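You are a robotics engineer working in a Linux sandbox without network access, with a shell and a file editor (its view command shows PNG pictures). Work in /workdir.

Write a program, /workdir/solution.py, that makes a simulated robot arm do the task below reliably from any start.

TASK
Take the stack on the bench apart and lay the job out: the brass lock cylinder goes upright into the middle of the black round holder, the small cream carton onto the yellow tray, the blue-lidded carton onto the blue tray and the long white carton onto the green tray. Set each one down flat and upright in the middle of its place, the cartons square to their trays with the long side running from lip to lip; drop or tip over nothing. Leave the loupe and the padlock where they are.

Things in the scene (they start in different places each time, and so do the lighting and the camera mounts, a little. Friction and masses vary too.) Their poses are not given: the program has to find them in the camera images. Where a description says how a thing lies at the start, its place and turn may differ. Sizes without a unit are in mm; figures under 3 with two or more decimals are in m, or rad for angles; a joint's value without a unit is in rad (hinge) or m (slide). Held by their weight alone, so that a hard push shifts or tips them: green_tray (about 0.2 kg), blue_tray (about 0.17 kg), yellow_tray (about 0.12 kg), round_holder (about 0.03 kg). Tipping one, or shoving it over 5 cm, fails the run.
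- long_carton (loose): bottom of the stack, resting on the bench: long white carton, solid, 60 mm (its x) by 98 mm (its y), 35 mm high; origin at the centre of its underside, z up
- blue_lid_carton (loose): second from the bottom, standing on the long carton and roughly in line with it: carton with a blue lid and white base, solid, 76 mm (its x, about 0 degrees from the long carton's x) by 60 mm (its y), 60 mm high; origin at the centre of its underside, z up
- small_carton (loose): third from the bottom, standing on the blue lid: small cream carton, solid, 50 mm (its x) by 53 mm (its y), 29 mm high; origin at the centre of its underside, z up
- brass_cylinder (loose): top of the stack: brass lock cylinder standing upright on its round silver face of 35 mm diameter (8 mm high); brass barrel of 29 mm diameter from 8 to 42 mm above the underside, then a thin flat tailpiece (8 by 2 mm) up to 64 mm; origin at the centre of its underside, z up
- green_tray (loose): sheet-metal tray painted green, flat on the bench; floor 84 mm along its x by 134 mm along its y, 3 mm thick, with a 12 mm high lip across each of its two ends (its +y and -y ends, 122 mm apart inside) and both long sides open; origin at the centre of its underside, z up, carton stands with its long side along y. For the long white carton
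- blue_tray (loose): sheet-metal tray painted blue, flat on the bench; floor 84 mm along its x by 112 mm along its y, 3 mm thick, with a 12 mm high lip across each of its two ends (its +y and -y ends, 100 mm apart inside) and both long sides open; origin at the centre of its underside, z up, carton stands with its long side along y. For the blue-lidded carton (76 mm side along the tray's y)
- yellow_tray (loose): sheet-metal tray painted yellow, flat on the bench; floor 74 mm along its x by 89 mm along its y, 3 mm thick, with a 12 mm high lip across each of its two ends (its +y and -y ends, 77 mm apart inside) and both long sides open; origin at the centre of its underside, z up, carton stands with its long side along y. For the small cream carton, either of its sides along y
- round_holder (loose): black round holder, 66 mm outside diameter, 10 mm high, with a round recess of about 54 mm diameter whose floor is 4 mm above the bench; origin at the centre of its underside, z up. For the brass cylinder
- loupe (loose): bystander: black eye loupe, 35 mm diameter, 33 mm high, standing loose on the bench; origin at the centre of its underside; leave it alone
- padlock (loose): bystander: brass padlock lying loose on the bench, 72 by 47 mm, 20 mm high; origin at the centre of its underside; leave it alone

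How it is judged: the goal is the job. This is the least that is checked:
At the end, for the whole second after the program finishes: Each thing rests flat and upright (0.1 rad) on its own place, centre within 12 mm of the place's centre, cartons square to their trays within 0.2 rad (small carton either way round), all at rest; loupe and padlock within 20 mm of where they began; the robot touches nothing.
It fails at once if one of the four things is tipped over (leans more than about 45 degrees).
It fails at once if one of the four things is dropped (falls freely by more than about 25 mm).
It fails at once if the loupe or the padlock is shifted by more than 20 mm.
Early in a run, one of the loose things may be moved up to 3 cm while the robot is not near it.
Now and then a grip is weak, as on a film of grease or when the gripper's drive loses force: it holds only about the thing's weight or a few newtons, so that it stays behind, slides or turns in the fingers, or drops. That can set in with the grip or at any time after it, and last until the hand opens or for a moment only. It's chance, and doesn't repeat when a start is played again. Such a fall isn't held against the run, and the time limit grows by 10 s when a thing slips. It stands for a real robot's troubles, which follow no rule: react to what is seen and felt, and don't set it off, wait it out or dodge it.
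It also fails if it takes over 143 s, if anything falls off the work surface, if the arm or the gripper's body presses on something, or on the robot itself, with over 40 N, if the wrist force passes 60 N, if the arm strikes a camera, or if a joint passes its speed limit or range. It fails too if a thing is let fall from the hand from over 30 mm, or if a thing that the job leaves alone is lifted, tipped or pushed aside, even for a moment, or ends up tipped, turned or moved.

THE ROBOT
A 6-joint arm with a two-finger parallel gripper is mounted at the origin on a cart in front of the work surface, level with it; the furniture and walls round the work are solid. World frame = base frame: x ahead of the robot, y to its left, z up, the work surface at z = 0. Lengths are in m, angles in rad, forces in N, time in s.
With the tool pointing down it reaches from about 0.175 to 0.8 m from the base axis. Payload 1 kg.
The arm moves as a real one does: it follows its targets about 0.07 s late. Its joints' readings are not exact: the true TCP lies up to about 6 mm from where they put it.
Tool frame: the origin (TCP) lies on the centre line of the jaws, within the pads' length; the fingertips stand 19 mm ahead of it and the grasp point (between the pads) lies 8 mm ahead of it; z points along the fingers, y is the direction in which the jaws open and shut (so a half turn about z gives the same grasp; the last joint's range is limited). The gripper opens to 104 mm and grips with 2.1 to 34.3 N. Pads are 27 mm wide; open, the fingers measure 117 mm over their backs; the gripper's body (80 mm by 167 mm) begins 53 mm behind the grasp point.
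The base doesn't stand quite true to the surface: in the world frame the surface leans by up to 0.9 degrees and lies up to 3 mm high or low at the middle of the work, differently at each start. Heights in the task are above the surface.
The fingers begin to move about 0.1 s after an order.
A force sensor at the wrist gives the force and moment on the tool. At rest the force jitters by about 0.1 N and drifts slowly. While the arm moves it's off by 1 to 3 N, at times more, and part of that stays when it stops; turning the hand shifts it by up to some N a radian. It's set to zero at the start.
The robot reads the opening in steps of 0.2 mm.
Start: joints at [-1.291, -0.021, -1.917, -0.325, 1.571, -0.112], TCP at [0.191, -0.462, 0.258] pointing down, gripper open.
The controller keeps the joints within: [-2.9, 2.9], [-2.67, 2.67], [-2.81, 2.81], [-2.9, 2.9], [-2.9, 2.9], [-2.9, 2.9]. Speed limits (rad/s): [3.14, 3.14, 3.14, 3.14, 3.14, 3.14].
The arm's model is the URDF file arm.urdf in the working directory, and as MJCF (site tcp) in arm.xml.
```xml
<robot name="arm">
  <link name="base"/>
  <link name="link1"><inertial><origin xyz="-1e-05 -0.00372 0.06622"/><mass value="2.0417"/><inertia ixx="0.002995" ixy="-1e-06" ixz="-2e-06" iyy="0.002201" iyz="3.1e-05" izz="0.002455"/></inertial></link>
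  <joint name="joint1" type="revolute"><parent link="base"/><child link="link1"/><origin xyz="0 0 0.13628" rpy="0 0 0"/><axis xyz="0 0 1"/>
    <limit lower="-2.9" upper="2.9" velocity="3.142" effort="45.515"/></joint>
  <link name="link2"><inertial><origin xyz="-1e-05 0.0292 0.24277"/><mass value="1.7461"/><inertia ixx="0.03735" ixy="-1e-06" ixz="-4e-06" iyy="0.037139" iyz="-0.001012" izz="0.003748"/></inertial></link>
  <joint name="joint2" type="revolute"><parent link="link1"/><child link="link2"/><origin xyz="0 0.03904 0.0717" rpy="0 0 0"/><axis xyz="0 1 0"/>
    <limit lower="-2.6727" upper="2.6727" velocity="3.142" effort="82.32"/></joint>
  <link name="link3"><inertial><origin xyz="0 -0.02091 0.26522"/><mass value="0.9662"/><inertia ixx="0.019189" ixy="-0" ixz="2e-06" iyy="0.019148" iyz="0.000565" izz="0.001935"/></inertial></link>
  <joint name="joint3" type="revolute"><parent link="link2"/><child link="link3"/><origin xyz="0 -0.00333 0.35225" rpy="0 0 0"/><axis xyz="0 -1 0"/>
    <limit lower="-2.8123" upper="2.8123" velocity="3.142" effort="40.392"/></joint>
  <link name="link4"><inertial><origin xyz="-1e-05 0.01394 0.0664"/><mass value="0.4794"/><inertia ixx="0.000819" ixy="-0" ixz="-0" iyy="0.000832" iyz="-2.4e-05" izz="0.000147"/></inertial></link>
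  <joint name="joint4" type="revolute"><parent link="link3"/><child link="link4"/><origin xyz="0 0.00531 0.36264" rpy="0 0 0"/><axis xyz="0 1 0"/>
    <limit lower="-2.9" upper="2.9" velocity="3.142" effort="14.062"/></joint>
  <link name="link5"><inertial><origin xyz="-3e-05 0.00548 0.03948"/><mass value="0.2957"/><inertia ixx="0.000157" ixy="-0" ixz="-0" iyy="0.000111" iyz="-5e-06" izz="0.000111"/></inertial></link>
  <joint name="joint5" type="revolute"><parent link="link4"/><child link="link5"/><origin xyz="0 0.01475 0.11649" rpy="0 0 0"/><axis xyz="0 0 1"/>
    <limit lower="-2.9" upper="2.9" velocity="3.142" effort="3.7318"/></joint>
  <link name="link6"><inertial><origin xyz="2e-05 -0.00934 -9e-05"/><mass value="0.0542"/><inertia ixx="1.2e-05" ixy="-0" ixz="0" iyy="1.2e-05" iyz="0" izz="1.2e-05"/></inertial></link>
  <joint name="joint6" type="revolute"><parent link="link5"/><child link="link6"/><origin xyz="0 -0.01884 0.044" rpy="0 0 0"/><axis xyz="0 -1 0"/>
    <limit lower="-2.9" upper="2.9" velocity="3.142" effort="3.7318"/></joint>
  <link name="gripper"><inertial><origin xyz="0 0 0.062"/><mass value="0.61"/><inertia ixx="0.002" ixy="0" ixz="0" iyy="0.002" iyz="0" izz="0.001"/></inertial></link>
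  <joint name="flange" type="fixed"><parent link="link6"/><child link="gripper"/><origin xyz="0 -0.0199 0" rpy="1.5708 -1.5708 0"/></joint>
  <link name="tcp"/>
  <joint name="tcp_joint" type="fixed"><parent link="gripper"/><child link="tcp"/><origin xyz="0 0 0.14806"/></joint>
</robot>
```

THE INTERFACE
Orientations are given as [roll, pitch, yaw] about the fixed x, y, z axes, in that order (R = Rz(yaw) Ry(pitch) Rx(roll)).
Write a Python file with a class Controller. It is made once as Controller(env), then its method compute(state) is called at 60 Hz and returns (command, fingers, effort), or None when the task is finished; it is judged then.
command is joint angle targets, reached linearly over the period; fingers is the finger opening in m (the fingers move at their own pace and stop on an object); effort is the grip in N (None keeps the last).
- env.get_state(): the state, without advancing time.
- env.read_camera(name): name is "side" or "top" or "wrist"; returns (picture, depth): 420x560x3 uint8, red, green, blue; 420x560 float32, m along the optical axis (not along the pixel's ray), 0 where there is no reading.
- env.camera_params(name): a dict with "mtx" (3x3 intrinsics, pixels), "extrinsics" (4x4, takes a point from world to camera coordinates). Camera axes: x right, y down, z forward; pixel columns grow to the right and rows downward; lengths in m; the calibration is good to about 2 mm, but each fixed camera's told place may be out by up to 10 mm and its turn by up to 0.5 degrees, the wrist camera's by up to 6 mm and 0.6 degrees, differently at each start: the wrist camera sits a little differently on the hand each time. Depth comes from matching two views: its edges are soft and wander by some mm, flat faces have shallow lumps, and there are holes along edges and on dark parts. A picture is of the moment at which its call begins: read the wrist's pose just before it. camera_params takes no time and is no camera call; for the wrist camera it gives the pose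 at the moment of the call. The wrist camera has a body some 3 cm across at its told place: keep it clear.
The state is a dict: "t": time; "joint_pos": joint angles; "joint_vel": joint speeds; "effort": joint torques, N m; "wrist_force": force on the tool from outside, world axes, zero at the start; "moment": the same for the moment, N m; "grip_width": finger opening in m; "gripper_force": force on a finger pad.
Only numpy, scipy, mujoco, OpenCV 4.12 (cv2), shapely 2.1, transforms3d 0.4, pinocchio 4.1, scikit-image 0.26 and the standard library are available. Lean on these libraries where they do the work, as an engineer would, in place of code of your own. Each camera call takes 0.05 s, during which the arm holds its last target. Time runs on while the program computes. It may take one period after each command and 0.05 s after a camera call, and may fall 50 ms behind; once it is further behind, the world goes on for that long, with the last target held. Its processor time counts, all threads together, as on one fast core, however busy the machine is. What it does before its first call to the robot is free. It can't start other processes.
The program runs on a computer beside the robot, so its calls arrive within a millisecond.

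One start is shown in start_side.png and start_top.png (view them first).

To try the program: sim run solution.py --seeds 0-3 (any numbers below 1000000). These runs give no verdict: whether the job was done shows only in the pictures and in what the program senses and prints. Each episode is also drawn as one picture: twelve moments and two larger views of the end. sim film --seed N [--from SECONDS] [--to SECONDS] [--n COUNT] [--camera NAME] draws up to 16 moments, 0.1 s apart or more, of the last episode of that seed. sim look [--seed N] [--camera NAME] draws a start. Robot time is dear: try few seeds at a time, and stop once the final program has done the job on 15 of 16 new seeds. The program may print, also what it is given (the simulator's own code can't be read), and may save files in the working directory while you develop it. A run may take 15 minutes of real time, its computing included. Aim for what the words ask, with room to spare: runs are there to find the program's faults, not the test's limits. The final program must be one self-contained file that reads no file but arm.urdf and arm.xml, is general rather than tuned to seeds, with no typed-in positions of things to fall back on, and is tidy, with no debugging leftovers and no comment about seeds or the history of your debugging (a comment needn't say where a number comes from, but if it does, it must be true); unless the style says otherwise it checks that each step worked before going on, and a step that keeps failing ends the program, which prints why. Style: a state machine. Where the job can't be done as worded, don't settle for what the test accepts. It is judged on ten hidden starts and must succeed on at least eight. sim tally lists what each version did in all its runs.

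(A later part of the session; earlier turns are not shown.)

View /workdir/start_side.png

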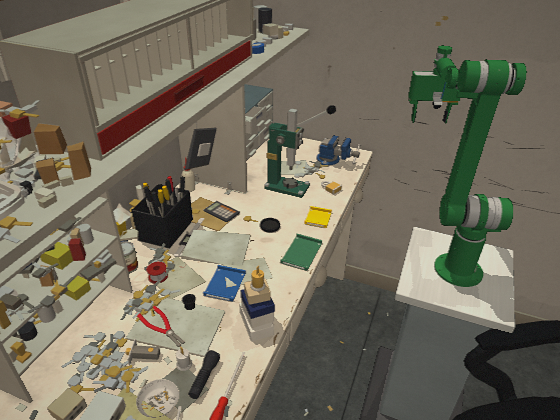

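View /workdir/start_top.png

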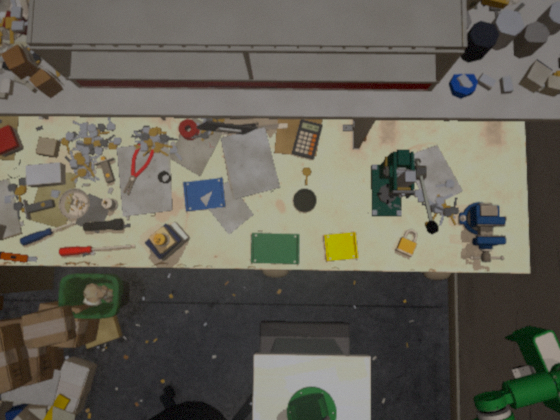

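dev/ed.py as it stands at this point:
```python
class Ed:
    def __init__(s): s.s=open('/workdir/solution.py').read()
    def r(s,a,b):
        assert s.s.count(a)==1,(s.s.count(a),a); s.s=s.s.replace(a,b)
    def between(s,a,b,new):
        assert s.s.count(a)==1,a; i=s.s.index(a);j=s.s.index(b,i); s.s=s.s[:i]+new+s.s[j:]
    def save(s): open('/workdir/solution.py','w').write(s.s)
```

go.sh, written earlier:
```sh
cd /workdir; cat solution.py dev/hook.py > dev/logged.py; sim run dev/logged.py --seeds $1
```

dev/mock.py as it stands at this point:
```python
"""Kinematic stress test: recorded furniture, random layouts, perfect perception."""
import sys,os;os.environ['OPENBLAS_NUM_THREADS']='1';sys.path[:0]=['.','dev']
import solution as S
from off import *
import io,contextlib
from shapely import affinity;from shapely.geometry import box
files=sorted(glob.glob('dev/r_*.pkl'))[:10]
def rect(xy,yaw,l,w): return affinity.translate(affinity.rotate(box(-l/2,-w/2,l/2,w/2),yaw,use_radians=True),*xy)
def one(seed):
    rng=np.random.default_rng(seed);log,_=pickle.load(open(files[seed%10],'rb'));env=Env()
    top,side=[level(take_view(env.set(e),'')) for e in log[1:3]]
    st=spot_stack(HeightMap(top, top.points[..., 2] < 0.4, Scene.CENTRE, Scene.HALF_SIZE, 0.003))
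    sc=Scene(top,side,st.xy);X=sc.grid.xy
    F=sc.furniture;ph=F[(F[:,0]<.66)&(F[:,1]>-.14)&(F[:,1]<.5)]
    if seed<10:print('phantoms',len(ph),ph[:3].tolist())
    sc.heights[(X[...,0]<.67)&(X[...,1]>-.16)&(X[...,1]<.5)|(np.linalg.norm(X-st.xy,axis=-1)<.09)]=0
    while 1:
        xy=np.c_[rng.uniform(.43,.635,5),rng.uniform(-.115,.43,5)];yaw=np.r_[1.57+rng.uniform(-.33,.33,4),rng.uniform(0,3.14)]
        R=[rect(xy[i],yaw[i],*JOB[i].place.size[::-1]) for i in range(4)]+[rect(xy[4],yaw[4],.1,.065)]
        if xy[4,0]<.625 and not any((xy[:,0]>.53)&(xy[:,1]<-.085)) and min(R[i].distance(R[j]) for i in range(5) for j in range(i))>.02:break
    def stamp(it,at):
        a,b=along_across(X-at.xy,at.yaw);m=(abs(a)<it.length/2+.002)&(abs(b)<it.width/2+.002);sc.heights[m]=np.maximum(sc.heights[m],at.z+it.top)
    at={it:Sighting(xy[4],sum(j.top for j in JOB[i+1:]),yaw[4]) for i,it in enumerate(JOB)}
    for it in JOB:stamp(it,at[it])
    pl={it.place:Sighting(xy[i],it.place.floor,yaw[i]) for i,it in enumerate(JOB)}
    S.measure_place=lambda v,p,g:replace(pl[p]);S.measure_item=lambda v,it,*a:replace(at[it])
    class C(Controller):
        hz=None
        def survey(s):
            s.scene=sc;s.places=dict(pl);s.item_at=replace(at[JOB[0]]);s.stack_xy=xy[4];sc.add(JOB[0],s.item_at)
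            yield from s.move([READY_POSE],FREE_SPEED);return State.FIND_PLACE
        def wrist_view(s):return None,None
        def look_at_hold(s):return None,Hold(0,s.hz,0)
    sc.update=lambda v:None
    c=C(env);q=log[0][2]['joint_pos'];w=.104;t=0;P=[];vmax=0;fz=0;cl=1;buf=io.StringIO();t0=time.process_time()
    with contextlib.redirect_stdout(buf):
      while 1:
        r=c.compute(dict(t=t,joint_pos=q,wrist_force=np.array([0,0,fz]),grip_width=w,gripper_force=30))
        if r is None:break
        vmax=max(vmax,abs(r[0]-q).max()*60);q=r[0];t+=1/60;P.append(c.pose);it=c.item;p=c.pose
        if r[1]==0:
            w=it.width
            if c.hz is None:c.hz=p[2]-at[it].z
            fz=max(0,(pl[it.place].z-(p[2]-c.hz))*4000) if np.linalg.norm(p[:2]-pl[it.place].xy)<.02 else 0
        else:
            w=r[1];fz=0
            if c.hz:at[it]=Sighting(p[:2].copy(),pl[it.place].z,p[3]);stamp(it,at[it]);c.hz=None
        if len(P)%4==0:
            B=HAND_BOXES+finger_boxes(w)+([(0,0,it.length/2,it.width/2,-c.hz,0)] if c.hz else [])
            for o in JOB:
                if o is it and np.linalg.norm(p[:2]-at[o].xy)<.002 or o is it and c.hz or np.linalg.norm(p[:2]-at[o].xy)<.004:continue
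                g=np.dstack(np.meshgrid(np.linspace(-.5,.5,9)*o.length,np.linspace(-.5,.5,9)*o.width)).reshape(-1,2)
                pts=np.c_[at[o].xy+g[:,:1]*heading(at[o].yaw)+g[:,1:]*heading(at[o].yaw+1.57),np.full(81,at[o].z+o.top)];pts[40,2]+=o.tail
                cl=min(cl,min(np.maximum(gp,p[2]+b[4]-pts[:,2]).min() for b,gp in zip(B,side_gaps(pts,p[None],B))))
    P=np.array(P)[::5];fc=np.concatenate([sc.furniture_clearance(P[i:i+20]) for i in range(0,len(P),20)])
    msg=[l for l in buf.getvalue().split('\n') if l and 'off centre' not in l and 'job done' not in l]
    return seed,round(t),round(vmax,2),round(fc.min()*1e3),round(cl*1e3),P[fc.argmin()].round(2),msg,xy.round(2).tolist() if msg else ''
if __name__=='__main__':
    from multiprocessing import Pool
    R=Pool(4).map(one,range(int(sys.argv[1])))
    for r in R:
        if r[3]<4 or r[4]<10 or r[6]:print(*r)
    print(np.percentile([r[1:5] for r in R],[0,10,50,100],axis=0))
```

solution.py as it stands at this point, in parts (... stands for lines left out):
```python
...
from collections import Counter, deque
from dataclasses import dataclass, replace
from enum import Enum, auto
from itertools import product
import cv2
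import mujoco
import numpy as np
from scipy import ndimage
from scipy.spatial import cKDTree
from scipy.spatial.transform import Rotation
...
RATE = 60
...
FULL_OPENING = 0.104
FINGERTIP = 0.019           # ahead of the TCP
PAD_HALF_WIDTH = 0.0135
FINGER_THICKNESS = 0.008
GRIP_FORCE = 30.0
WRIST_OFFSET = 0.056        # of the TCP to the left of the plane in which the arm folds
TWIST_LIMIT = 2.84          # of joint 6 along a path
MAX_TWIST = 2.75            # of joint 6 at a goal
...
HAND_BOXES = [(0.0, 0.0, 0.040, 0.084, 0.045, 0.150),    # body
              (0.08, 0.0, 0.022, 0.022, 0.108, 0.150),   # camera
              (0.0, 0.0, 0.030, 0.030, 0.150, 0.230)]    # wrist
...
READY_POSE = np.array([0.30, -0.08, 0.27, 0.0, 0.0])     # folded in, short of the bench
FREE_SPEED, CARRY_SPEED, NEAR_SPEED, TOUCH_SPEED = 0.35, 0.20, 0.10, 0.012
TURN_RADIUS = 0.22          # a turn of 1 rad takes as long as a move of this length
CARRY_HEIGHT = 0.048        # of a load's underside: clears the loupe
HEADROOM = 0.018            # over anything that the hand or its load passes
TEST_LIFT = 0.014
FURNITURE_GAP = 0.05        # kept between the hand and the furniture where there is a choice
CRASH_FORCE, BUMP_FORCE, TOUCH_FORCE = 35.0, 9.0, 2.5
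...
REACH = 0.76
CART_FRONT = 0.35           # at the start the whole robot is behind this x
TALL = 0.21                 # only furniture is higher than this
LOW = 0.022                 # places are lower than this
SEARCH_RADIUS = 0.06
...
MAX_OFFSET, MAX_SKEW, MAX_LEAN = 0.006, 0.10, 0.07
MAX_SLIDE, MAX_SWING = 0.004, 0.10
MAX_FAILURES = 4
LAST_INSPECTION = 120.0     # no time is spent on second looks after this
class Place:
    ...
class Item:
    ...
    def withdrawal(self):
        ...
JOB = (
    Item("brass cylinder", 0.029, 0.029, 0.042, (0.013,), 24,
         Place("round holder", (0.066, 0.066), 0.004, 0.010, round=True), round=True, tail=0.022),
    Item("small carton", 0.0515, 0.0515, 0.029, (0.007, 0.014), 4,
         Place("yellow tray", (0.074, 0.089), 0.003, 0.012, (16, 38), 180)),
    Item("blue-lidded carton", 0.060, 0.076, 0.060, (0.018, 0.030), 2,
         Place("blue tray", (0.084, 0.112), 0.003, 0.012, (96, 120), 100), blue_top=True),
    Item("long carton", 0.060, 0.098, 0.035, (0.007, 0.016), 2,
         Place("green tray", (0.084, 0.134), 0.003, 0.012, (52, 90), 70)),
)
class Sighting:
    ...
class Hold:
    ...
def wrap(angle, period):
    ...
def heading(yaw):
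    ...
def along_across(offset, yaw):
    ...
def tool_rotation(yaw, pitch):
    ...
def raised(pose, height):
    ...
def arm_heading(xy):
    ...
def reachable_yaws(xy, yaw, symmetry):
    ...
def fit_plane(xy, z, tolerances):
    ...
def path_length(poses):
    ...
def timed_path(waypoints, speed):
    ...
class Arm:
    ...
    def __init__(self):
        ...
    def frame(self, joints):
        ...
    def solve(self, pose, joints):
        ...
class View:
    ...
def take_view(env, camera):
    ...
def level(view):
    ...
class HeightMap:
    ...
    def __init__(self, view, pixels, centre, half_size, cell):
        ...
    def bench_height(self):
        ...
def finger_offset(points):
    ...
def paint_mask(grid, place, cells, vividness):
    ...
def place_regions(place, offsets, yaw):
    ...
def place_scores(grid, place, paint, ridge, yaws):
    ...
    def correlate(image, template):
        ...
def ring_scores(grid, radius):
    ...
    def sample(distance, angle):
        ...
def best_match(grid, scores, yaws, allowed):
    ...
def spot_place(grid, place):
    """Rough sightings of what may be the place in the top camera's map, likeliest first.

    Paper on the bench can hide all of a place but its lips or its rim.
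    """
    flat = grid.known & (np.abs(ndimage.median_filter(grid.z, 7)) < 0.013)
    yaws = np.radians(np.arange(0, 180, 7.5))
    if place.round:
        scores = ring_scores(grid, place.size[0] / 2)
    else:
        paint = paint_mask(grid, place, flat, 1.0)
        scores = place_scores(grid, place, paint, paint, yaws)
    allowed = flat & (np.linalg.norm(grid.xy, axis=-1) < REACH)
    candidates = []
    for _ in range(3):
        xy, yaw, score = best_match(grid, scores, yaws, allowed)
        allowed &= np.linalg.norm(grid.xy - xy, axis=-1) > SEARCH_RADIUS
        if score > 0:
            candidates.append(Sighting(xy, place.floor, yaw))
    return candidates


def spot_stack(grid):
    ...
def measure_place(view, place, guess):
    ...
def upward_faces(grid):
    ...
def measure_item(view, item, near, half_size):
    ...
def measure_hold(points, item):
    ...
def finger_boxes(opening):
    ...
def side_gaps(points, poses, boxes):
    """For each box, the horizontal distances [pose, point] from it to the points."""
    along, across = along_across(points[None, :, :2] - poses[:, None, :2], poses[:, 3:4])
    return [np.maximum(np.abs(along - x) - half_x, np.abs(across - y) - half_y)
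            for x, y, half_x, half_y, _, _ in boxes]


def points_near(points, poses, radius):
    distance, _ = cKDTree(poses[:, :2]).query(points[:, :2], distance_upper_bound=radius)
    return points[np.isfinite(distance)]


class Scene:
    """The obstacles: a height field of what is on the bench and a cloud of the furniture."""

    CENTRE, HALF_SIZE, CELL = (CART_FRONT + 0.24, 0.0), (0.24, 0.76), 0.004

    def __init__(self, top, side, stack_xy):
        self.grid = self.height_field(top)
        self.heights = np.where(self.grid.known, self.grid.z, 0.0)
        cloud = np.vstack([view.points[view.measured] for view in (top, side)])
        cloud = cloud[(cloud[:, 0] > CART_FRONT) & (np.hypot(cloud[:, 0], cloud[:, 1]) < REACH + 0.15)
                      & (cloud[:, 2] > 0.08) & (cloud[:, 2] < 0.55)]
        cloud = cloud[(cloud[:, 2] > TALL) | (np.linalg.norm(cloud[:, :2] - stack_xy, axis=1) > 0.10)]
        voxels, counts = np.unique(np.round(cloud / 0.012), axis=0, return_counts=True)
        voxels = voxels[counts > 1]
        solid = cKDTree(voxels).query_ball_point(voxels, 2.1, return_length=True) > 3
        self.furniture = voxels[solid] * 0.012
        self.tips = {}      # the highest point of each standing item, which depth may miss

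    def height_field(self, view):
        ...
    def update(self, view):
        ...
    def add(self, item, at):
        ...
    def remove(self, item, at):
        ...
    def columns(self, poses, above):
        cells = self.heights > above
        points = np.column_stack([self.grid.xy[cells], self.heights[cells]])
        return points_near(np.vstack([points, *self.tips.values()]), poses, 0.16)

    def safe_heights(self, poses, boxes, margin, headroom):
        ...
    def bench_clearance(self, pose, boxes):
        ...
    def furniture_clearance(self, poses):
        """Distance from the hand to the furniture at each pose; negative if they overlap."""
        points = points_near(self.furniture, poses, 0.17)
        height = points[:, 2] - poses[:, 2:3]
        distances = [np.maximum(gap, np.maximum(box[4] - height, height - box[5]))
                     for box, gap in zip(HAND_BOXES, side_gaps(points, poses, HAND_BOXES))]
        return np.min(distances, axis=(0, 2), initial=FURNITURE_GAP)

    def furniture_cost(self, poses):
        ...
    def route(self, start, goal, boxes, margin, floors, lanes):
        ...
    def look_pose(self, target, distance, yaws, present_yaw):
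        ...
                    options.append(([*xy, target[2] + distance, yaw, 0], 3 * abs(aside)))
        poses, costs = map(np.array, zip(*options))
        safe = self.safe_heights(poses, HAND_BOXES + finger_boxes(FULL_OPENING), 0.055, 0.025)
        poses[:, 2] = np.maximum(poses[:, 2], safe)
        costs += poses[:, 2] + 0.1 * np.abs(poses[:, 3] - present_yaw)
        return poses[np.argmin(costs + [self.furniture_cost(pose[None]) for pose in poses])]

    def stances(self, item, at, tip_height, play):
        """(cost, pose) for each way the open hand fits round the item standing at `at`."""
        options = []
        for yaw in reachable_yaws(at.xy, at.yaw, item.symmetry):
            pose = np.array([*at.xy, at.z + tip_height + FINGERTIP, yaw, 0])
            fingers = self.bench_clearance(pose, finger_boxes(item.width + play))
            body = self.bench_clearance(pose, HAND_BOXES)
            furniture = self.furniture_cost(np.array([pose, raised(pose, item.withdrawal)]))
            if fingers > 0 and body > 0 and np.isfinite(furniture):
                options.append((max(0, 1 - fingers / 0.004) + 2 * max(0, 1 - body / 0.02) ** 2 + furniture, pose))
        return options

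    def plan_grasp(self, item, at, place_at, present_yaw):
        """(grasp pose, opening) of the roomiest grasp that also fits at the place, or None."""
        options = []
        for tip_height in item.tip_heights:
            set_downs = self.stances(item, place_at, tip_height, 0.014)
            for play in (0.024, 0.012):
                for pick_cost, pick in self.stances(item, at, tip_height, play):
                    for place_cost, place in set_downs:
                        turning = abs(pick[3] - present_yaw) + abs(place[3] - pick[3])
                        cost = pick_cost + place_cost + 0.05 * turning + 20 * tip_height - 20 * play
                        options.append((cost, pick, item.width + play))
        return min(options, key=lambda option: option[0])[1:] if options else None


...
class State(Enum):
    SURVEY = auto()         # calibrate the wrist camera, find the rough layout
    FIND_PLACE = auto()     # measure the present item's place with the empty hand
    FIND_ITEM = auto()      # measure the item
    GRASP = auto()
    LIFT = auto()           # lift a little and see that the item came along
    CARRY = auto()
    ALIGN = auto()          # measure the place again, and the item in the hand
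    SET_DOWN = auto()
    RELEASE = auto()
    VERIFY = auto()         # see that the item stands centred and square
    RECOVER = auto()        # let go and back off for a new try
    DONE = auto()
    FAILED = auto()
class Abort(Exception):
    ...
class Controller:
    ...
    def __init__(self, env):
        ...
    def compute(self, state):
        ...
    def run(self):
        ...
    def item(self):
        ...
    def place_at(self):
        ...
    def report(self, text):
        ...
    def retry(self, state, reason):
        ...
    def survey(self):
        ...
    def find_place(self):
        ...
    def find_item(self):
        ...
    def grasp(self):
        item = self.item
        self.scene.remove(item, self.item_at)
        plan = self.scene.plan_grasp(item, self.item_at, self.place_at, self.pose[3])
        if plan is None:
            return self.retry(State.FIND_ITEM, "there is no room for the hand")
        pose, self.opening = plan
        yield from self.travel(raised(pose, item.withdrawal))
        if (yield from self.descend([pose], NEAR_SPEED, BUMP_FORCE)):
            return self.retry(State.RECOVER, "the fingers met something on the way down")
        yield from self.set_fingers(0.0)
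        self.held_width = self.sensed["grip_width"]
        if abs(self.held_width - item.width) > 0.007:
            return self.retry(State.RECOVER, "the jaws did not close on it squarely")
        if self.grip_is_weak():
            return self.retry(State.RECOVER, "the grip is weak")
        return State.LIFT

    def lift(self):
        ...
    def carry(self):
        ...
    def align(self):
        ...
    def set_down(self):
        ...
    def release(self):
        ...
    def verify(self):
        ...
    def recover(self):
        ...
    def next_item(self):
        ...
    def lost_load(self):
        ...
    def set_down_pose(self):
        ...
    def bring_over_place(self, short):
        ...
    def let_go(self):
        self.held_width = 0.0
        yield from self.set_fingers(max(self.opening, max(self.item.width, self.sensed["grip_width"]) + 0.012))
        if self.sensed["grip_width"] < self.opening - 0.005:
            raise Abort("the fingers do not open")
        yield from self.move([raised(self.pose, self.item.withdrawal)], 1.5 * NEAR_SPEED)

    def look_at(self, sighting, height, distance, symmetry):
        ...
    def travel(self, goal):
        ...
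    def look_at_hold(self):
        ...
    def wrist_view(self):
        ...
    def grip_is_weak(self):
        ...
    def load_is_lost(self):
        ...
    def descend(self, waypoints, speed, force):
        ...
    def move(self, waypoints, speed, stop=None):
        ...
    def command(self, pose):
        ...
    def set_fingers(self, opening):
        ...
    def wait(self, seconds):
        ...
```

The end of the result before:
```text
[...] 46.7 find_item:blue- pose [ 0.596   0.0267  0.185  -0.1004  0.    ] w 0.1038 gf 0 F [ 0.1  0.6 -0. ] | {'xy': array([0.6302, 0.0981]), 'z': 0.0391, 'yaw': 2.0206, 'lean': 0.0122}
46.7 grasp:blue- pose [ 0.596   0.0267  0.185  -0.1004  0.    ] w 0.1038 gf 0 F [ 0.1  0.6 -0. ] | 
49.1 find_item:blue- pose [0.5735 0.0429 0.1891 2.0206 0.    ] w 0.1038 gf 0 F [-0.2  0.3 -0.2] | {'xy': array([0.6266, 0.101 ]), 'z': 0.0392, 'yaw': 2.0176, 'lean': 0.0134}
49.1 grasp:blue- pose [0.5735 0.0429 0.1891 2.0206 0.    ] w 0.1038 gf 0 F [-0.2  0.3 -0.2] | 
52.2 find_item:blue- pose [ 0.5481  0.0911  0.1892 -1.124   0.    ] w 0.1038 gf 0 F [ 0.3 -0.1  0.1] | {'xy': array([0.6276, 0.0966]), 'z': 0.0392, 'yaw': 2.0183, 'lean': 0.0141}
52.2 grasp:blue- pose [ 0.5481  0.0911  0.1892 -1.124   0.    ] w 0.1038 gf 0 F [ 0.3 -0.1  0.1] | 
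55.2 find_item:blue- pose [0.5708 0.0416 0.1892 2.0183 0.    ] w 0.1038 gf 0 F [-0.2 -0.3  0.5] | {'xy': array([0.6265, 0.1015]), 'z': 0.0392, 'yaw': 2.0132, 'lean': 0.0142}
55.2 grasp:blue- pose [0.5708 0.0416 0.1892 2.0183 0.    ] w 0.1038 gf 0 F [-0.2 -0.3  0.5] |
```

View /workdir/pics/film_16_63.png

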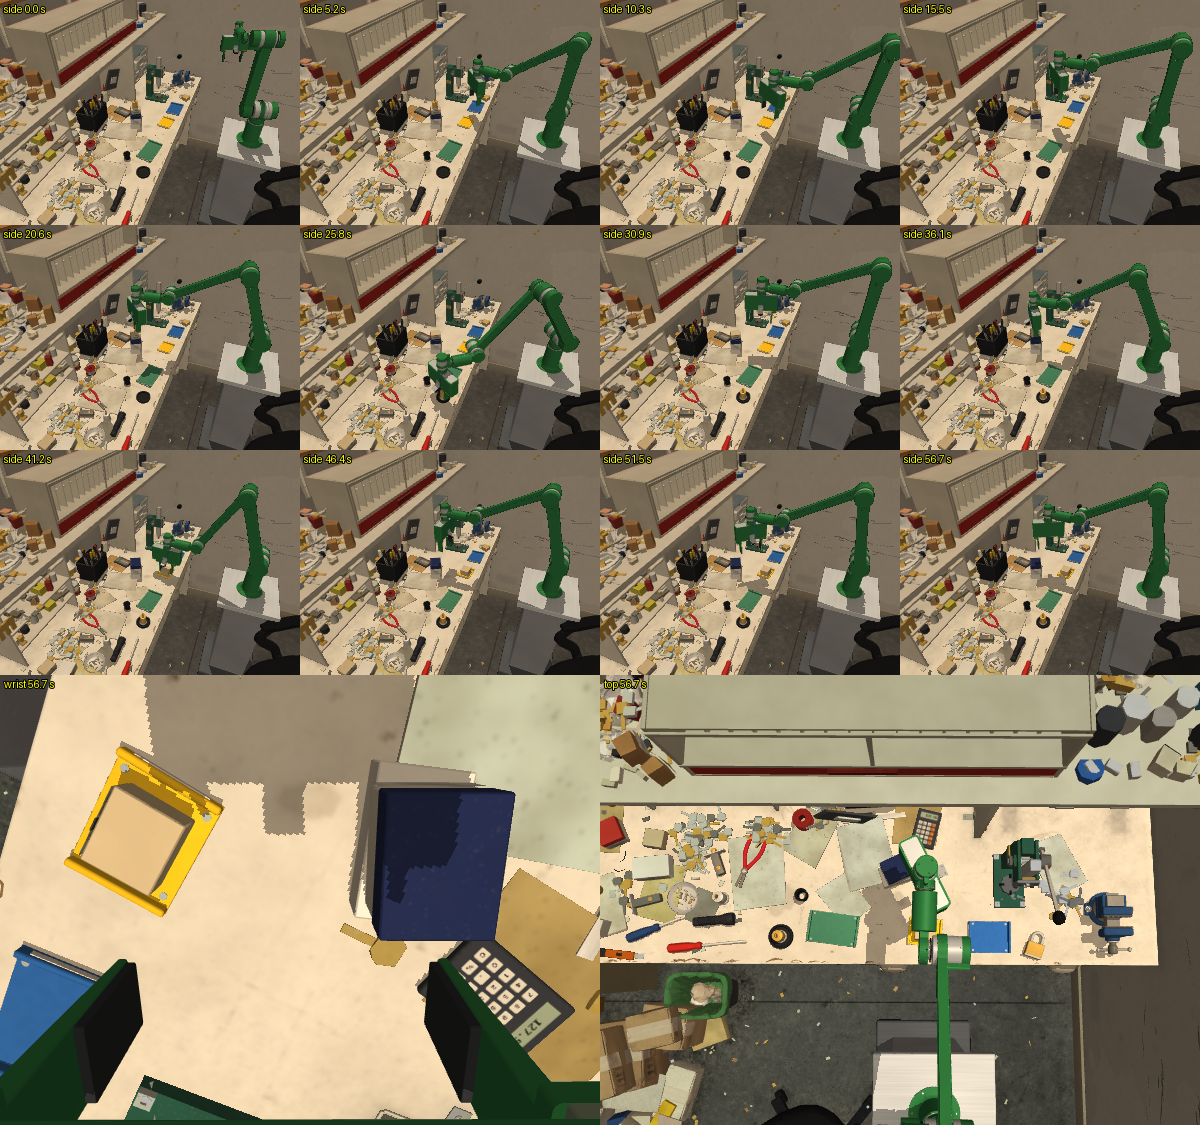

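```bash
cd /workdir/dev; python3 - <<'E'
from ed import Ed
e=Ed()
e.r("(np.abs(ndimage.median_filter(grid.z, 7)) < 0.013)","(np.abs(ndimage.median_filter(grid.z, 7)) < (LOW if place.round else 0.013))")
e.between("    def stances(","    def plan_grasp",'''    def way_out(self, item, pose, opening):
        """(cost, pose) of the best straight way between a grasp and a pose clear of the item.

        It is vertical unless furniture overhangs; then the open jaws slide along the item.
        """
        options = []
        for slant in (0.0, 0.04, -0.04, 0.08, -0.08):
            clear = pose + np.r_[slant * heading(pose[3]), item.withdrawal, 0, 0]
            way = np.linspace(pose, clear, 7)
            if slant and min(self.bench_clearance(step, HAND_BOXES + finger_boxes(opening))
                             for step in way[1:]) < 0.008:
                continue
            options.append((self.furniture_cost(way) + 4 * abs(slant), clear))
            if options[0][0] < 0.2:
                break
        return min(options, key=lambda option: option[0])

    def stances(self, item, at, tip_height, play):
        """(cost, pose) for each way the open hand fits round the item standing at `at`."""
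        options = []
        for yaw in reachable_yaws(at.xy, at.yaw, item.symmetry):
            pose = np.array([*at.xy, at.z + tip_height + FINGERTIP, yaw, 0])
            fingers = self.bench_clearance(pose, finger_boxes(item.width + play))
            body = self.bench_clearance(pose, HAND_BOXES)
            if fingers > 0 and body > 0:
                furniture = max(self.furniture_cost(raised(pose, HEADROOM)[None]),
                                self.way_out(item, pose, item.width + play)[0])
                cost = max(0, 1 - fingers / 0.004) + 2 * max(0, 1 - body / 0.02) ** 2 + furniture
                if np.isfinite(cost):
                    options.append((cost, pose))
        return options

''')
e.r("self.travel(raised(pose, item.withdrawal))","self.travel(self.scene.way_out(item, pose, self.opening)[1])")
e.r("self.move([raised(self.pose, self.item.withdrawal)], 1.5","self.move([self.scene.way_out(self.item, self.pose, self.opening)[1]], 1.5")
e.r("""        self.tips = {} ""","""        standing = self.furniture[self.furniture[:, 2] < TALL, :2]
        self.open_bench = cKDTree(standing).query(self.grid.xy, distance_upper_bound=0.02)[0] > 0.02
        self.tips = {} """)
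e.r("""        cells = self.heights > above
        points = np.column_stack([self.grid.xy[cells], self.heights[cells]])
        return points_near(np.vstack([points, *self.tips.values()]), poses, 0.16)
""",'''        """The tops of the things near the poses that stand higher than `above`, furniture apart."""
        reach = 0.16
        first, last = np.searchsorted(self.grid.xy[0, :, 1], [poses[:, 1].min() - reach, poses[:, 1].max() + reach])
        xy, heights = self.grid.xy[:, first:last], self.heights[:, first:last]
        cells = (heights > above) & (self.open_bench[:, first:last] | (heights < 0.07))
        points = np.column_stack([xy[cells], heights[cells]])
        return np.vstack([points, *self.tips.values()])
''')
e.r("""        points = points_near(self.furniture, poses, 0.17)
""","""        low, high = poses[:, :3].min(axis=0) - [0.16, 0.16, 0.01], poses[:, :3].max(axis=0) + [0.16, 0.16, 0.28]
        points = self.furniture[np.all((self.furniture > low) & (self.furniture < high), axis=1)]
""")
e.between("def points_near","class Scene","")
e.save()
E
cd ..; python3 - <<'E'
s=open('dev/mock.py').read()
s=s.replace("if o is it and np.linalg.norm(p[:2]-at[o].xy)<.002 or","if o is it and abs(along_across(p[:2]-at[o].xy,p[3])[1])<.002 or").replace("rng.uniform(-.115,.43,5)","rng.uniform(-.15,.46,5)").replace("xy[4,0]<.625 and","not any((xy[:,0]>.48)&(xy[:,1]<-.115)) and")
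open('dev/mock.py','w').write(s)
E
python3 dev/mock.py 160 | grep -v phantom | cut -c1-130,330-; sh dev/go.sh 63
```

```text
8 24 2.04 42 17 [0.58 0.05 0.14 0.75 0.  ] ['[  23.8 s] stopping: there is no free way to the yellow tray', '[  23.8 s] job NOT do
12 60 1.89 20 9 [0.63 0.28 0.08 1.72 0.  ] [] 
13 64 1.9 19 9 [ 0.6  -0.1   0.07  1.6   0.  ] [] 
19 22 1.63 15 14 [ 0.63 -0.05  0.14 -1.45  0.  ] ['[  21.9 s] stopping: there is no free way to the yellow tray', '[  21.9 s] job 
20 29 1.75 13 16 [0.61 0.2  0.16 2.83 0.  ] ['[  21.1 s] small carton: there is no room for the hand; trying again', '[  23.4 s] shand, 4 times', '[  29.2 s] job NOT done'] [[0.59, -0.08], [0.59, 0.4], [0.47, -0.13], [0.44, 0.46], [0.61, 0.2]]
29 30 1.67 1 17 [0.62 0.19 0.16 2.81 0.  ] ['[  21.6 s] small carton: there is no room for the hand; trying again', '[  24.2 s] smand, 4 times', '[  30.0 s] job NOT done'] [[0.47, -0.07], [0.44, 0.38], [0.61, 0.02], [0.5, 0.08], [0.62, 0.19]]
30 63 1.68 3 16 [ 0.51 -0.1   0.07  1.3   0.  ] [] 
41 60 2.0 3 14 [ 0.51 -0.11  0.07  1.42  0.  ] [] 
42 62 2.02 32 7 [0.62 0.04 0.22 1.62 0.  ] [] 
49 11 1.66 40 13 [ 0.49 -0.05  0.22  0.21  0.  ] ['[   5.4 s] brass cylinder: there is no room for the hand; trying again', '[   7room for the hand, 4 times', '[  11.1 s] job NOT done'] [[0.6, -0.07], [0.53, 0.08], [0.49, 0.44], [0.47, 0.24], [0.48, -0.07]]
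54 65 1.94 1 16 [ 0.63 -0.09  0.08  1.87  0.  ] [] 
65 15 1.81 36 49 [ 0.56  0.2   0.26 -1.63  0.  ] ['[   6.2 s] brass cylinder: there is no room for the hand; trying again', '[   9room for the hand, 4 times', '[  14.9 s] job NOT done'] [[0.46, 0.22], [0.63, -0.08], [0.47, -0.13], [0.59, 0.37], [0.63, 0.17]]
69 22 2.1 14 14 [ 0.64  0.15  0.08 -2.57  0.  ] ['[  22.0 s] stopping: there is no free way to the yellow tray', '[  22.0 s] job N
79 58 1.89 22 4 [ 0.47 -0.11  0.08 -1.79  0.  ] [] 
83 66 1.79 13 9 [0.61 0.27 0.14 1.88 0.  ] [] 
92 9 1.27 50 30 [ 0.19 -0.46  0.26 -1.18  0.  ] ['[   8.6 s] stopping: there is no free way to the round holder', '[   8.6 s] job 
100 28 1.67 14 16 [ 0.6   0.16  0.17 -2.48  0.  ] ['[  20.5 s] small carton: there is no room for the hand; trying again', '[  22.r the hand, 4 times', '[  28.4 s] job NOT done'] [[0.55, 0.34], [0.45, 0.45], [0.61, 0.02], [0.45, -0.13], [0.6, 0.17]]
124 63 1.91 3 15 [ 0.52 -0.13  0.07  1.76  0.  ] [] 
128 23 2.18 14 15 [ 0.65  0.13  0.08 -2.43  0.  ] ['[  23.4 s] stopping: there is no free way to the yellow tray', '[  23.4 s] job
134 31 2.19 12 17 [ 0.62  0.14  0.17 -2.41  0.  ] ['[  22.4 s] small carton: there is no room for the hand; trying again', '[  24.r the hand, 4 times', '[  30.5 s] job NOT done'] [[0.46, 0.42], [0.49, 0.24], [0.62, 0.41], [0.56, -0.07], [0.62, 0.14]]
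157 29 1.93 22 17 [0.62 0.23 0.17 2.87 0.  ] ['[  21.2 s] small carton: there is no room for the hand; trying again', '[  23.7 s]  hand, 4 times', '[  29.5 s] job NOT done'] [[0.53, 0.08], [0.55, 0.32], [0.63, 0.01], [0.44, 0.34], [0.62, 0.23]]
[[ 9.     1.27   1.     4.   ]
 [57.     1.629  8.9   11.   ]
 [61.     1.84  23.    15.   ]
 [71.     2.65  50.    49.   ]]
seed 63: ran (74.62 s, 4.6 s of it while the program computed)
  peaks (forces smoothed over 0.04 s; joint_speed as a share of its limit): {'wrist_N': 3.99, 'joint_speed': 0.71}
  printed:
    [  21.6 s] brass cylinder on the round holder: 0.6 mm off centre, 0.00 rad off square, leaning 0.02 rad
    [  37.0 s] small carton on the yellow tray: 1.4 mm off centre, 0.02 rad off square, leaning 0.02 rad
    [  52.4 s] blue-lidded carton on the blue tray: 2.4 mm off centre, 0.00 rad off square, leaning 0.02 rad
    [  66.3 s] long carton on the green tray: 0.7 mm off centre, 0.01 rad off square, leaning 0.01 rad
    [  68.8 s] blue-lidded carton on the blue tray: 2.4 mm off centre, 0.00 rad off square, leaning 0.02 rad
    [  70.6 s] small carton on the yellow tray: 1.1 mm off centre, 0.02 rad off square, leaning 0.02 rad
    [  73.0 s] brass cylinder on the round holder: 1.1 mm off centre, 0.00 rad off square, leaning 0.02 rad
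    [  73.0 s] job done
    /workdir/dev/r_218577104
seed 63 drawn, picture: /workdir/pics/film_18_63.png
1 run
```

```bash
cd /workdir; cat > dev/m2.py <<'E'
import sys;sys.path[:0]=['.','dev']
from mock import *
np.set_printoptions(precision=3,suppress=True,linewidth=200)
R=Scene.route;G=Scene.plan_grasp
def route(s,a,b,boxes,m,fl,lanes):
    r=R(s,a,b,boxes,m,fl,lanes)
    if r is None:
        P=np.array([a,b]);h=s.safe_heights(P,boxes,m,HEADROOM);Q=P.copy();Q[:,2]=np.maximum(h,P[:,2])
        print(' route',a,b,'safe',h,'clear',s.furniture_clearance(P),s.furniture_clearance(Q),'twist',P[:,3]-arm_heading(P[:,:2]),lanes,file=sys.stderr)
    return r
def pg(s,it,at,pl,y):
    r=G(s,it,at,pl,y)
    if r is None:print(' grasp',len(s.stances(it,at,it.tip_heights[-1],.012)),len(s.stances(it,pl,it.tip_heights[-1],.014)),file=sys.stderr)
    return r
Scene.route=route;Scene.plan_grasp=pg
for k in sys.argv[1:]:r=one(int(k));print(r[0],r[1:5],r[-1],file=sys.stderr)
E
python3 dev/m2.py 8 19 69 92 128 49 134 100
```

```text
phantoms 0 []
 route [0.535 0.451 0.135 1.184 0.   ] [ 0.517 -0.111  0.074  1.275  0.   ] safe [0.139 0.067] clear [ 0.05  -0.003] [ 0.05  -0.003] twist [0.564 1.594] [0.437 0.482 0.527 0.572 0.617]
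8 (24, np.float64(2.04), 42, 17) [[0.6, 0.06], [0.52, -0.09], [0.45, 0.05], [0.44, 0.33], [0.54, 0.45]]
 route [ 0.431 -0.046  0.135  0.85   0.   ] [ 0.634 -0.091  0.074  1.69   0.   ] safe [0.139 0.044] clear [ 0.05  -0.001] [ 0.05  -0.001] twist [1.085 1.92 ] [0.431 0.476 0.521 0.566 0.611]
19 (22, np.float64(1.63), 15, 14) [[0.47, 0.13], [0.63, -0.07], [0.43, 0.34], [0.63, 0.37], [0.43, -0.05]]
 route [ 0.434  0.043  0.135 -0.976  0.   ] [ 0.636 -0.08   0.074  1.813  0.   ] safe [0.139 0.044] clear [ 0.05  -0.004] [ 0.05  -0.004] twist [-0.945  2.026] [0.434 0.479 0.524 0.569 0.614]
69 (22, np.float64(2.1), 14, 14) [[0.63, 0.14], [0.63, -0.06], [0.53, 0.35], [0.52, 0.19], [0.43, 0.04]]
 route [ 0.43  -0.051  0.17   0.336  0.   ] [ 0.631 -0.101  0.08   1.897  0.   ] safe [0.174 0.05 ] clear [ 0.05  -0.002] [ 0.05  -0.002] twist [0.584 2.143] [0.43  0.475 0.52  0.565 0.61 ]
92 (9, np.float64(1.27), 50, 30) [[0.62, -0.08], [0.55, 0.2], [0.56, 0.43], [0.44, 0.38], [0.43, -0.05]]
 route [ 0.451 -0.099  0.135 -0.016  0.   ] [ 0.574 -0.102  0.074  1.336  0.   ] safe [0.139 0.068] clear [ 0.032 -0.011] [ 0.032 -0.011] twist [0.322 1.608] [0.451 0.496 0.541 0.586 0.631]
128 (23, np.float64(2.18), 14, 15) [[0.63, 0.12], [0.58, -0.08], [0.49, 0.23], [0.59, 0.39], [0.45, -0.1]]
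 grasp 21 0
 grasp 21 0
 grasp 21 0
 grasp 21 0
49 (11, np.float64(1.66), 40, 13) [[0.6, -0.07], [0.53, 0.08], [0.49, 0.44], [0.47, 0.24], [0.48, -0.07]]
 grasp 0 3
 grasp 0 3
 grasp 0 3
 grasp 0 3
134 (31, np.float64(2.19), 12, 17) [[0.46, 0.42], [0.49, 0.24], [0.62, 0.41], [0.56, -0.07], [0.62, 0.14]]
 grasp 0 4
 grasp 0 4
 grasp 0 4
 grasp 0 4
100 (28, np.float64(1.67), 14, 16) [[0.55, 0.34], [0.45, 0.45], [0.61, 0.02], [0.45, -0.13], [0.6, 0.17]]
```

```bash
cd /workdir/dev; python3 - <<'E'
from ed import Ed
e=Ed()
e.r("""        goal = self.set_down_pose()
        goal[:2] -= short * heading(goal[3])
        goal[4] = 0
""","")
e.r("""        goal[2] = max(floor, self.scene.safe_heights(goal[None], boxes, 0.015, HEADROOM)[0])
""","""        x, y, _, yaw, _ = self.set_down_pose()
        concessions = np.array([0.0, 0.01, 0.02, 0.03])
        goals = np.array([[*([x, y] - (short - less) * heading(yaw)), floor, yaw, 0] for less in concessions])
        goals[:, 2] = np.maximum(floor, self.scene.safe_heights(goals, boxes, 0.018, HEADROOM))
        costs = 8 * concessions + 5 * goals[:, 2] + [self.scene.furniture_cost(goal[None]) for goal in goals]
""")
e.r("self.scene.route(self.pose, goal, boxes, 0.025","self.scene.route(self.pose, goals[costs.argmin()], boxes, 0.025")
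e.r("Carry the load to a point `short` of its place. False if it was lost on the way.","Carry the load to `short` of its place, if there is room. False if it was lost on the way.")
e.r("TURN_RADIUS = 0.22 ","TURN_RADIUS = 0.25 ")
e.r("= 0.35, 0.20, 0.10, 0.012","= 0.32, 0.20, 0.10, 0.012")
e.r("lanes[lanes > 0.25]","lanes[lanes > 0.29]")
e.save()
E
cd ..; python3 dev/mock.py 160 | grep -v phantom | cut -c1-130; sh dev/go.sh 52; sh dev/go.sh 55
```

```text
13 66 1.59 36 9 [ 0.52 -0.05  0.17 -1.51  0.  ] [] 
19 65 1.8 1 12 [ 0.63 -0.07  0.07  1.69  0.  ] [] 
20 32 1.47 13 15 [0.61 0.2  0.16 2.83 0.  ] ['[  22.6 s] small carton: there is no room for the hand; trying again', '[  25.1 s] s
23 72 1.8 16 9 [0.6  0.14 0.13 2.79 0.  ] [] 
29 32 1.35 1 17 [0.62 0.19 0.16 2.81 0.  ] ['[  22.5 s] small carton: there is no room for the hand; trying again', '[  25.5 s] sm
42 63 1.85 32 7 [0.62 0.04 0.22 1.62 0.  ] [] 
49 12 1.34 43 13 [ 0.49 -0.05  0.23  0.21  0.  ] ['[   5.5 s] brass cylinder: there is no room for the hand; trying again', '[   7
62 72 1.62 14 9 [ 0.6   0.26  0.14 -1.54  0.  ] [] 
65 17 1.46 36 49 [ 0.56  0.2   0.26 -1.63  0.  ] ['[   6.6 s] brass cylinder: there is no room for the hand; trying again', '[  10
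79 59 1.54 22 4 [ 0.47 -0.13  0.04 -1.79  0.  ] [] 
83 69 1.46 13 9 [0.6  0.27 0.14 1.88 0.  ] [] 
100 30 1.35 15 16 [ 0.6   0.17  0.17 -2.48  0.  ] ['[  21.1 s] small carton: there is no room for the hand; trying again', '[  23.
128 66 2.07 9 -1 [ 0.58 -0.08  0.05  1.34  0.  ] [] 
134 33 1.76 12 17 [ 0.62  0.14  0.17 -2.41  0.  ] ['[  23.5 s] small carton: there is no room for the hand; trying again', '[  26.
141 65 1.63 26 9 [ 0.62  0.11  0.16 -2.5   0.  ] [] 
157 32 1.72 22 17 [0.62 0.23 0.17 2.87 0.  ] ['[  22.2 s] small carton: there is no room for the hand; trying again', '[  25.1 s] 
[[12.     1.19   1.    -1.   ]
 [58.     1.329 10.    11.   ]
 [62.     1.555 25.    15.   ]
 [73.     2.27  50.    49.   ]]
seed 52: ran (77.85 s, 3.95 s of it while the program computed)
  peaks (forces smoothed over 0.04 s; joint_speed as a share of its limit): {'wrist_N': 3.92, 'joint_speed': 0.44}
  printed:
    [  18.2 s] brass cylinder on the round holder: 0.5 mm off centre, 0.00 rad off square, leaning 0.01 rad
    [  35.9 s] small carton on the yellow tray: 1.5 mm off centre, 0.00 rad off square, leaning 0.00 rad
    [  51.4 s] blue-lidded carton on the blue tray: 1.4 mm off centre, 0.00 rad off square, leaning 0.01 rad
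    [  68.6 s] long carton on the green tray: 2.2 mm off centre, 0.02 rad off square, leaning 0.00 rad
    [  71.1 s] blue-lidded carton on the blue tray: 1.4 mm off centre, 0.00 rad off square, leaning 0.01 rad
    [  73.9 s] small carton on the yellow tray: 2.4 mm off centre, 0.00 rad off square, leaning 0.00 rad
    [  76.3 s] brass cylinder on the round holder: 2.8 mm off centre, 0.00 rad off square, leaning 0.01 rad
    [  76.3 s] job done
    /workdir/dev/r_219185793
seed 52 drawn, picture: /workdir/pics/film_19_52.png
1 run
seed 55: ran (71.52 s, 3.95 s of it while the program computed)
  peaks (forces smoothed over 0.04 s; joint_speed as a share of its limit): {'wrist_N': 3.9, 'joint_speed': 0.53}
  printed:
    [  19.4 s] brass cylinder on the round holder: 0.8 mm off centre, 0.00 rad off square, leaning 0.01 rad
    [  33.4 s] small carton on the yellow tray: 1.3 mm off centre, 0.03 rad off square, leaning 0.00 rad
    [  49.0 s] blue-lidded carton on the blue tray: 0.9 mm off centre, 0.00 rad off square, leaning 0.01 rad
    [  63.5 s] long carton on the green tray: 0.9 mm off centre, 0.01 rad off square, leaning 0.00 rad
    [  66.2 s] blue-lidded carton on the blue tray: 0.7 mm off centre, 0.01 rad off square, leaning 0.01 rad
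    [  68.3 s] small carton on the yellow tray: 0.9 mm off centre, 0.02 rad off square, leaning 0.00 rad
    [  70.0 s] brass cylinder on the round holder: 2.0 mm off centre, 0.00 rad off square, leaning 0.02 rad
    [  70.0 s] job done
    /workdir/dev/r_219269706
seed 55 drawn, picture: /workdir/pics/film_20_55.png
1 run
```

```bash
cd /workdir; python3 - <<'E'
s=open('dev/mock.py').read()
s=s.replace("                cl=min(cl,min(np.maximum(gp,p[2]+b[4]-pts[:,2]).min() for b,gp in zip(B,side_gaps(pts,p[None],B))))","""                ds=[np.maximum(gp,p[2]+b[4]-pts[:,2]).min() for b,gp in zip(B,side_gaps(pts,p[None],B))];cl=min(cl,min(ds))
                if min(ds)<.008:print('  near',round(t,1),it.name,'|',o.name,at[o].xy,round(at[o].yaw,2),p,'box',np.argmin(ds),round(min(ds),4),c.hz,w,file=sys.stderr)""")
open('dev/mock.py','w').write(s)
E
python3 dev/m2.py 128 79 42
```

```text
  near 27.3 small carton | blue-lidded carton [ 0.451 -0.099] 3.13 [ 0.578 -0.082  0.052  1.336  0.   ] box 0 0.0018 0.025999999999999995 0.0515
  near 27.3 small carton | blue-lidded carton [ 0.451 -0.099] 3.13 [ 0.578 -0.082  0.045  1.336  0.   ] box 0 -0.0008 0.025999999999999995 0.0515
  near 27.4 small carton | blue-lidded carton [ 0.451 -0.099] 3.13 [ 0.578 -0.082  0.039  1.336  0.   ] box 0 -0.0008 0.025999999999999995 0.0515
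  near 27.5 small carton | blue-lidded carton [ 0.451 -0.099] 3.13 [ 0.578 -0.082  0.036  1.336  0.   ] box 0 -0.0008 0.025999999999999995 0.0515
  near 27.5 small carton | blue-lidded carton [ 0.451 -0.099] 3.13 [ 0.578 -0.082  0.035  1.336  0.   ] box 0 -0.0008 0.025999999999999995 0.0515
  near 27.6 small carton | blue-lidded carton [ 0.451 -0.099] 3.13 [ 0.578 -0.082  0.035  1.336  0.   ] box 0 -0.0008 0.025999999999999995 0.0515
  near 27.7 small carton | blue-lidded carton [ 0.451 -0.099] 3.13 [ 0.578 -0.082  0.035  1.336  0.   ] box 0 -0.0008 0.025999999999999995 0.0515
  near 27.7 small carton | blue-lidded carton [ 0.451 -0.099] 3.13 [ 0.578 -0.082  0.035  1.336  0.   ] box 0 -0.0008 0.025999999999999995 0.0515
  near 27.8 small carton | blue-lidded carton [ 0.451 -0.099] 3.13 [ 0.578 -0.082  0.035  1.336  0.   ] box 0 -0.0008 0.025999999999999995 0.0515
  near 27.9 small carton | blue-lidded carton [ 0.451 -0.099] 3.13 [ 0.578 -0.082  0.035  1.336  0.   ] box 0 -0.0008 0.025999999999999995 0.0515
  near 27.9 small carton | blue-lidded carton [ 0.451 -0.099] 3.13 [ 0.578 -0.082  0.034  1.336  0.   ] box 0 -0.0008 0.025999999999999995 0.0515
  near 28.0 small carton | blue-lidded carton [ 0.451 -0.099] 3.13 [ 0.578 -0.082  0.033  1.336  0.   ] box 0 -0.0008 0.025999999999999995 0.0515
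  near 28.1 small carton | blue-lidded carton [ 0.451 -0.099] 3.13 [ 0.578 -0.082  0.032  1.336  0.   ] box 0 -0.0008 0.025999999999999995 0.0515
  near 28.1 small carton | blue-lidded carton [ 0.451 -0.099] 3.13 [ 0.578 -0.082  0.031  1.336  0.   ] box 0 -0.0008 0.025999999999999995 0.0515
  near 28.2 small carton | blue-lidded carton [ 0.451 -0.099] 3.13 [ 0.578 -0.082  0.031  1.336  0.   ] box 0 -0.0008 0.025999999999999995 0.0515
  near 28.3 small carton | blue-lidded carton [ 0.451 -0.099] 3.13 [ 0.578 -0.082  0.03   1.336  0.   ] box 0 -0.0008 0.025999999999999995 0.0515
  near 28.3 small carton | blue-lidded carton [ 0.451 -0.099] 3.13 [ 0.578 -0.082  0.029  1.336  0.   ] box 0 -0.0008 0.025999999999999995 0.0515
  near 28.4 small carton | blue-lidded carton [ 0.451 -0.099] 3.13 [ 0.578 -0.082  0.028  1.336  0.   ] box 0 -0.0008 0.025999999999999995 0.0515
  near 28.5 small carton | blue-lidded carton [ 0.451 -0.099] 3.13 [ 0.578 -0.082  0.028  1.336  0.   ] box 0 -0.0008 None 0.0635
  near 28.5 small carton | blue-lidded carton [ 0.451 -0.099] 3.13 [ 0.578 -0.082  0.028  1.336  0.   ] box 0 -0.0008 None 0.0635
  near 28.6 small carton | blue-lidded carton [ 0.451 -0.099] 3.13 [ 0.578 -0.082  0.028  1.336  0.   ] box 0 -0.0008 None 0.0635
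  near 28.7 small carton | blue-lidded carton [ 0.451 -0.099] 3.13 [ 0.578 -0.082  0.028  1.336  0.   ] box 0 -0.0008 None 0.0635
  near 28.7 small carton | blue-lidded carton [ 0.451 -0.099] 3.13 [ 0.578 -0.082  0.028  1.336  0.   ] box 0 -0.0008 None 0.0635
  near 28.8 small carton | blue-lidded carton [ 0.451 -0.099] 3.13 [ 0.578 -0.082  0.028  1.336  0.   ] box 0 -0.0008 None 0.0635
  near 28.9 small carton | blue-lidded carton [ 0.451 -0.099] 3.13 [ 0.578 -0.082  0.03   1.336  0.   ] box 0 -0.0008 None 0.0635
  near 28.9 small carton | blue-lidded carton [ 0.451 -0.099] 3.13 [ 0.578 -0.082  0.035  1.336  0.   ] box 0 -0.0008 None 0.0635
  near 29.0 small carton | blue-lidded carton [ 0.451 -0.099] 3.13 [ 0.578 -0.082  0.044  1.336  0.   ] box 0 -0.0008 None 0.0635
  near 29.1 small carton | blue-lidded carton [ 0.451 -0.099] 3.13 [ 0.578 -0.082  0.054  1.336  0.   ] box 0 0.0035 None 0.0635
128 (66, np.float64(2.07), 9, -1) 
  near 24.1 small carton | blue-lidded carton [0.555 0.039] 0.88 [ 0.485  0.121  0.054 -0.243  0.   ] box 0 0.0038 0.025999999999999995 0.0515
  near 24.1 small carton | blue-lidded carton [0.555 0.039] 0.88 [ 0.485  0.121  0.047 -0.243  0.   ] box 0 0.0038 0.025999999999999995 0.0515
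  near 24.2 small carton | blue-lidded carton [0.555 0.039] 0.88 [ 0.485  0.121  0.041 -0.243  0.   ] box 0 0.0038 0.025999999999999995 0.0515
  near 24.3 small carton | blue-lidded carton [0.555 0.039] 0.88 [ 0.485  0.121  0.036 -0.243  0.   ] box 0 0.0038 0.025999999999999995 0.0515
  near 24.3 small carton | blue-lidded carton [0.555 0.039] 0.88 [ 0.485  0.121  0.035 -0.243  0.   ] box 0 0.0038 0.025999999999999995 0.0515
  near 24.4 small carton | blue-lidded carton [0.555 0.039] 0.88 [ 0.485  0.121  0.035 -0.243  0.   ] box 0 0.0038 0.025999999999999995 0.0515
  near 24.5 small carton | blue-lidded carton [0.555 0.039] 0.88 [ 0.485  0.121  0.035 -0.243  0.   ] box 0 0.0038 0.025999999999999995 0.0515
  near 24.5 small carton | blue-lidded carton [0.555 0.039] 0.88 [ 0.485  0.121  0.035 -0.243  0.   ] box 0 0.0038 0.025999999999999995 0.0515
  near 24.6 small carton | blue-lidded carton [0.555 0.039] 0.88 [ 0.485  0.121  0.035 -0.243  0.   ] box 0 0.0038 0.025999999999999995 0.0515
  near 24.7 small carton | blue-lidded carton [0.555 0.039] 0.88 [ 0.485  0.121  0.035 -0.243  0.   ] box 0 0.0038 0.025999999999999995 0.0515
  near 24.7 small carton | blue-lidded carton [0.555 0.039] 0.88 [ 0.485  0.121  0.034 -0.243  0.   ] box 0 0.0038 0.025999999999999995 0.0515
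  near 24.8 small carton | blue-lidded carton [0.555 0.039] 0.88 [ 0.485  0.121  0.033 -0.243  0.   ] box 0 0.0038 0.025999999999999995 0.0515
  near 24.9 small carton | blue-lidded carton [0.555 0.039] 0.88 [ 0.485  0.121  0.032 -0.243  0.   ] box 0 0.0038 0.025999999999999995 0.0515
  near 24.9 small carton | blue-lidded carton [0.555 0.039] 0.88 [ 0.485  0.121  0.032 -0.243  0.   ] box 0 0.0038 0.025999999999999995 0.0515
  near 25.0 small carton | blue-lidded carton [0.555 0.039] 0.88 [ 0.485  0.121  0.031 -0.243  0.   ] box 0 0.0038 0.025999999999999995 0.0515
  near 25.1 small carton | blue-lidded carton [0.555 0.039] 0.88 [ 0.485  0.121  0.03  -0.243  0.   ] box 0 0.0038 0.025999999999999995 0.0515
  near 25.1 small carton | blue-lidded carton [0.555 0.039] 0.88 [ 0.485  0.121  0.029 -0.243  0.   ] box 0 0.0038 0.025999999999999995 0.0515
  near 25.2 small carton | blue-lidded carton [0.555 0.039] 0.88 [ 0.485  0.121  0.028 -0.243  0.   ] box 0 0.0038 0.025999999999999995 0.0515
  near 25.3 small carton | blue-lidded carton [0.555 0.039] 0.88 [ 0.485  0.121  0.028 -0.243  0.   ] box 0 0.0038 None 0.0635
  near 25.3 small carton | blue-lidded carton [0.555 0.039] 0.88 [ 0.485  0.121  0.028 -0.243  0.   ] box 0 0.0038 None 0.0635
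  near 25.4 small carton | blue-lidded carton [0.555 0.039] 0.88 [ 0.485  0.121  0.028 -0.243  0.   ] box 0 0.0038 None 0.0635
  near 25.5 small carton | blue-lidded carton [0.555 0.039] 0.88 [ 0.485  0.121  0.028 -0.243  0.   ] box 0 0.0038 None 0.0635
  near 25.5 small carton | blue-lidded carton [0.555 0.039] 0.88 [ 0.485  0.121  0.028 -0.243  0.   ] box 0 0.0038 None 0.0635
  near 25.6 small carton | blue-lidded carton [0.555 0.039] 0.88 [ 0.485  0.121  0.028 -0.243  0.   ] box 0 0.0038 None 0.0635
  near 25.7 small carton | blue-lidded carton [0.555 0.039] 0.88 [ 0.485  0.121  0.029 -0.243  0.   ] box 0 0.0038 None 0.0635
  near 25.7 small carton | blue-lidded carton [0.555 0.039] 0.88 [ 0.485  0.121  0.033 -0.243  0.   ] box 0 0.0038 None 0.0635
  near 25.8 small carton | blue-lidded carton [0.555 0.039] 0.88 [ 0.485  0.121  0.041 -0.243  0.   ] box 0 0.0038 None 0.0635
  near 25.9 small carton | blue-lidded carton [0.555 0.039] 0.88 [ 0.485  0.121  0.051 -0.243  0.   ] box 0 0.0038 None 0.0635
79 (59, np.float64(1.54), 22, 4) 
  near 24.5 small carton | blue-lidded carton [0.617 0.007] 0.58 [0.556 0.051 0.121 0.631 0.   ] box 3 0.0069 0.025999999999999995 0.0515
42 (63, np.float64(1.85), 32, 7)
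```

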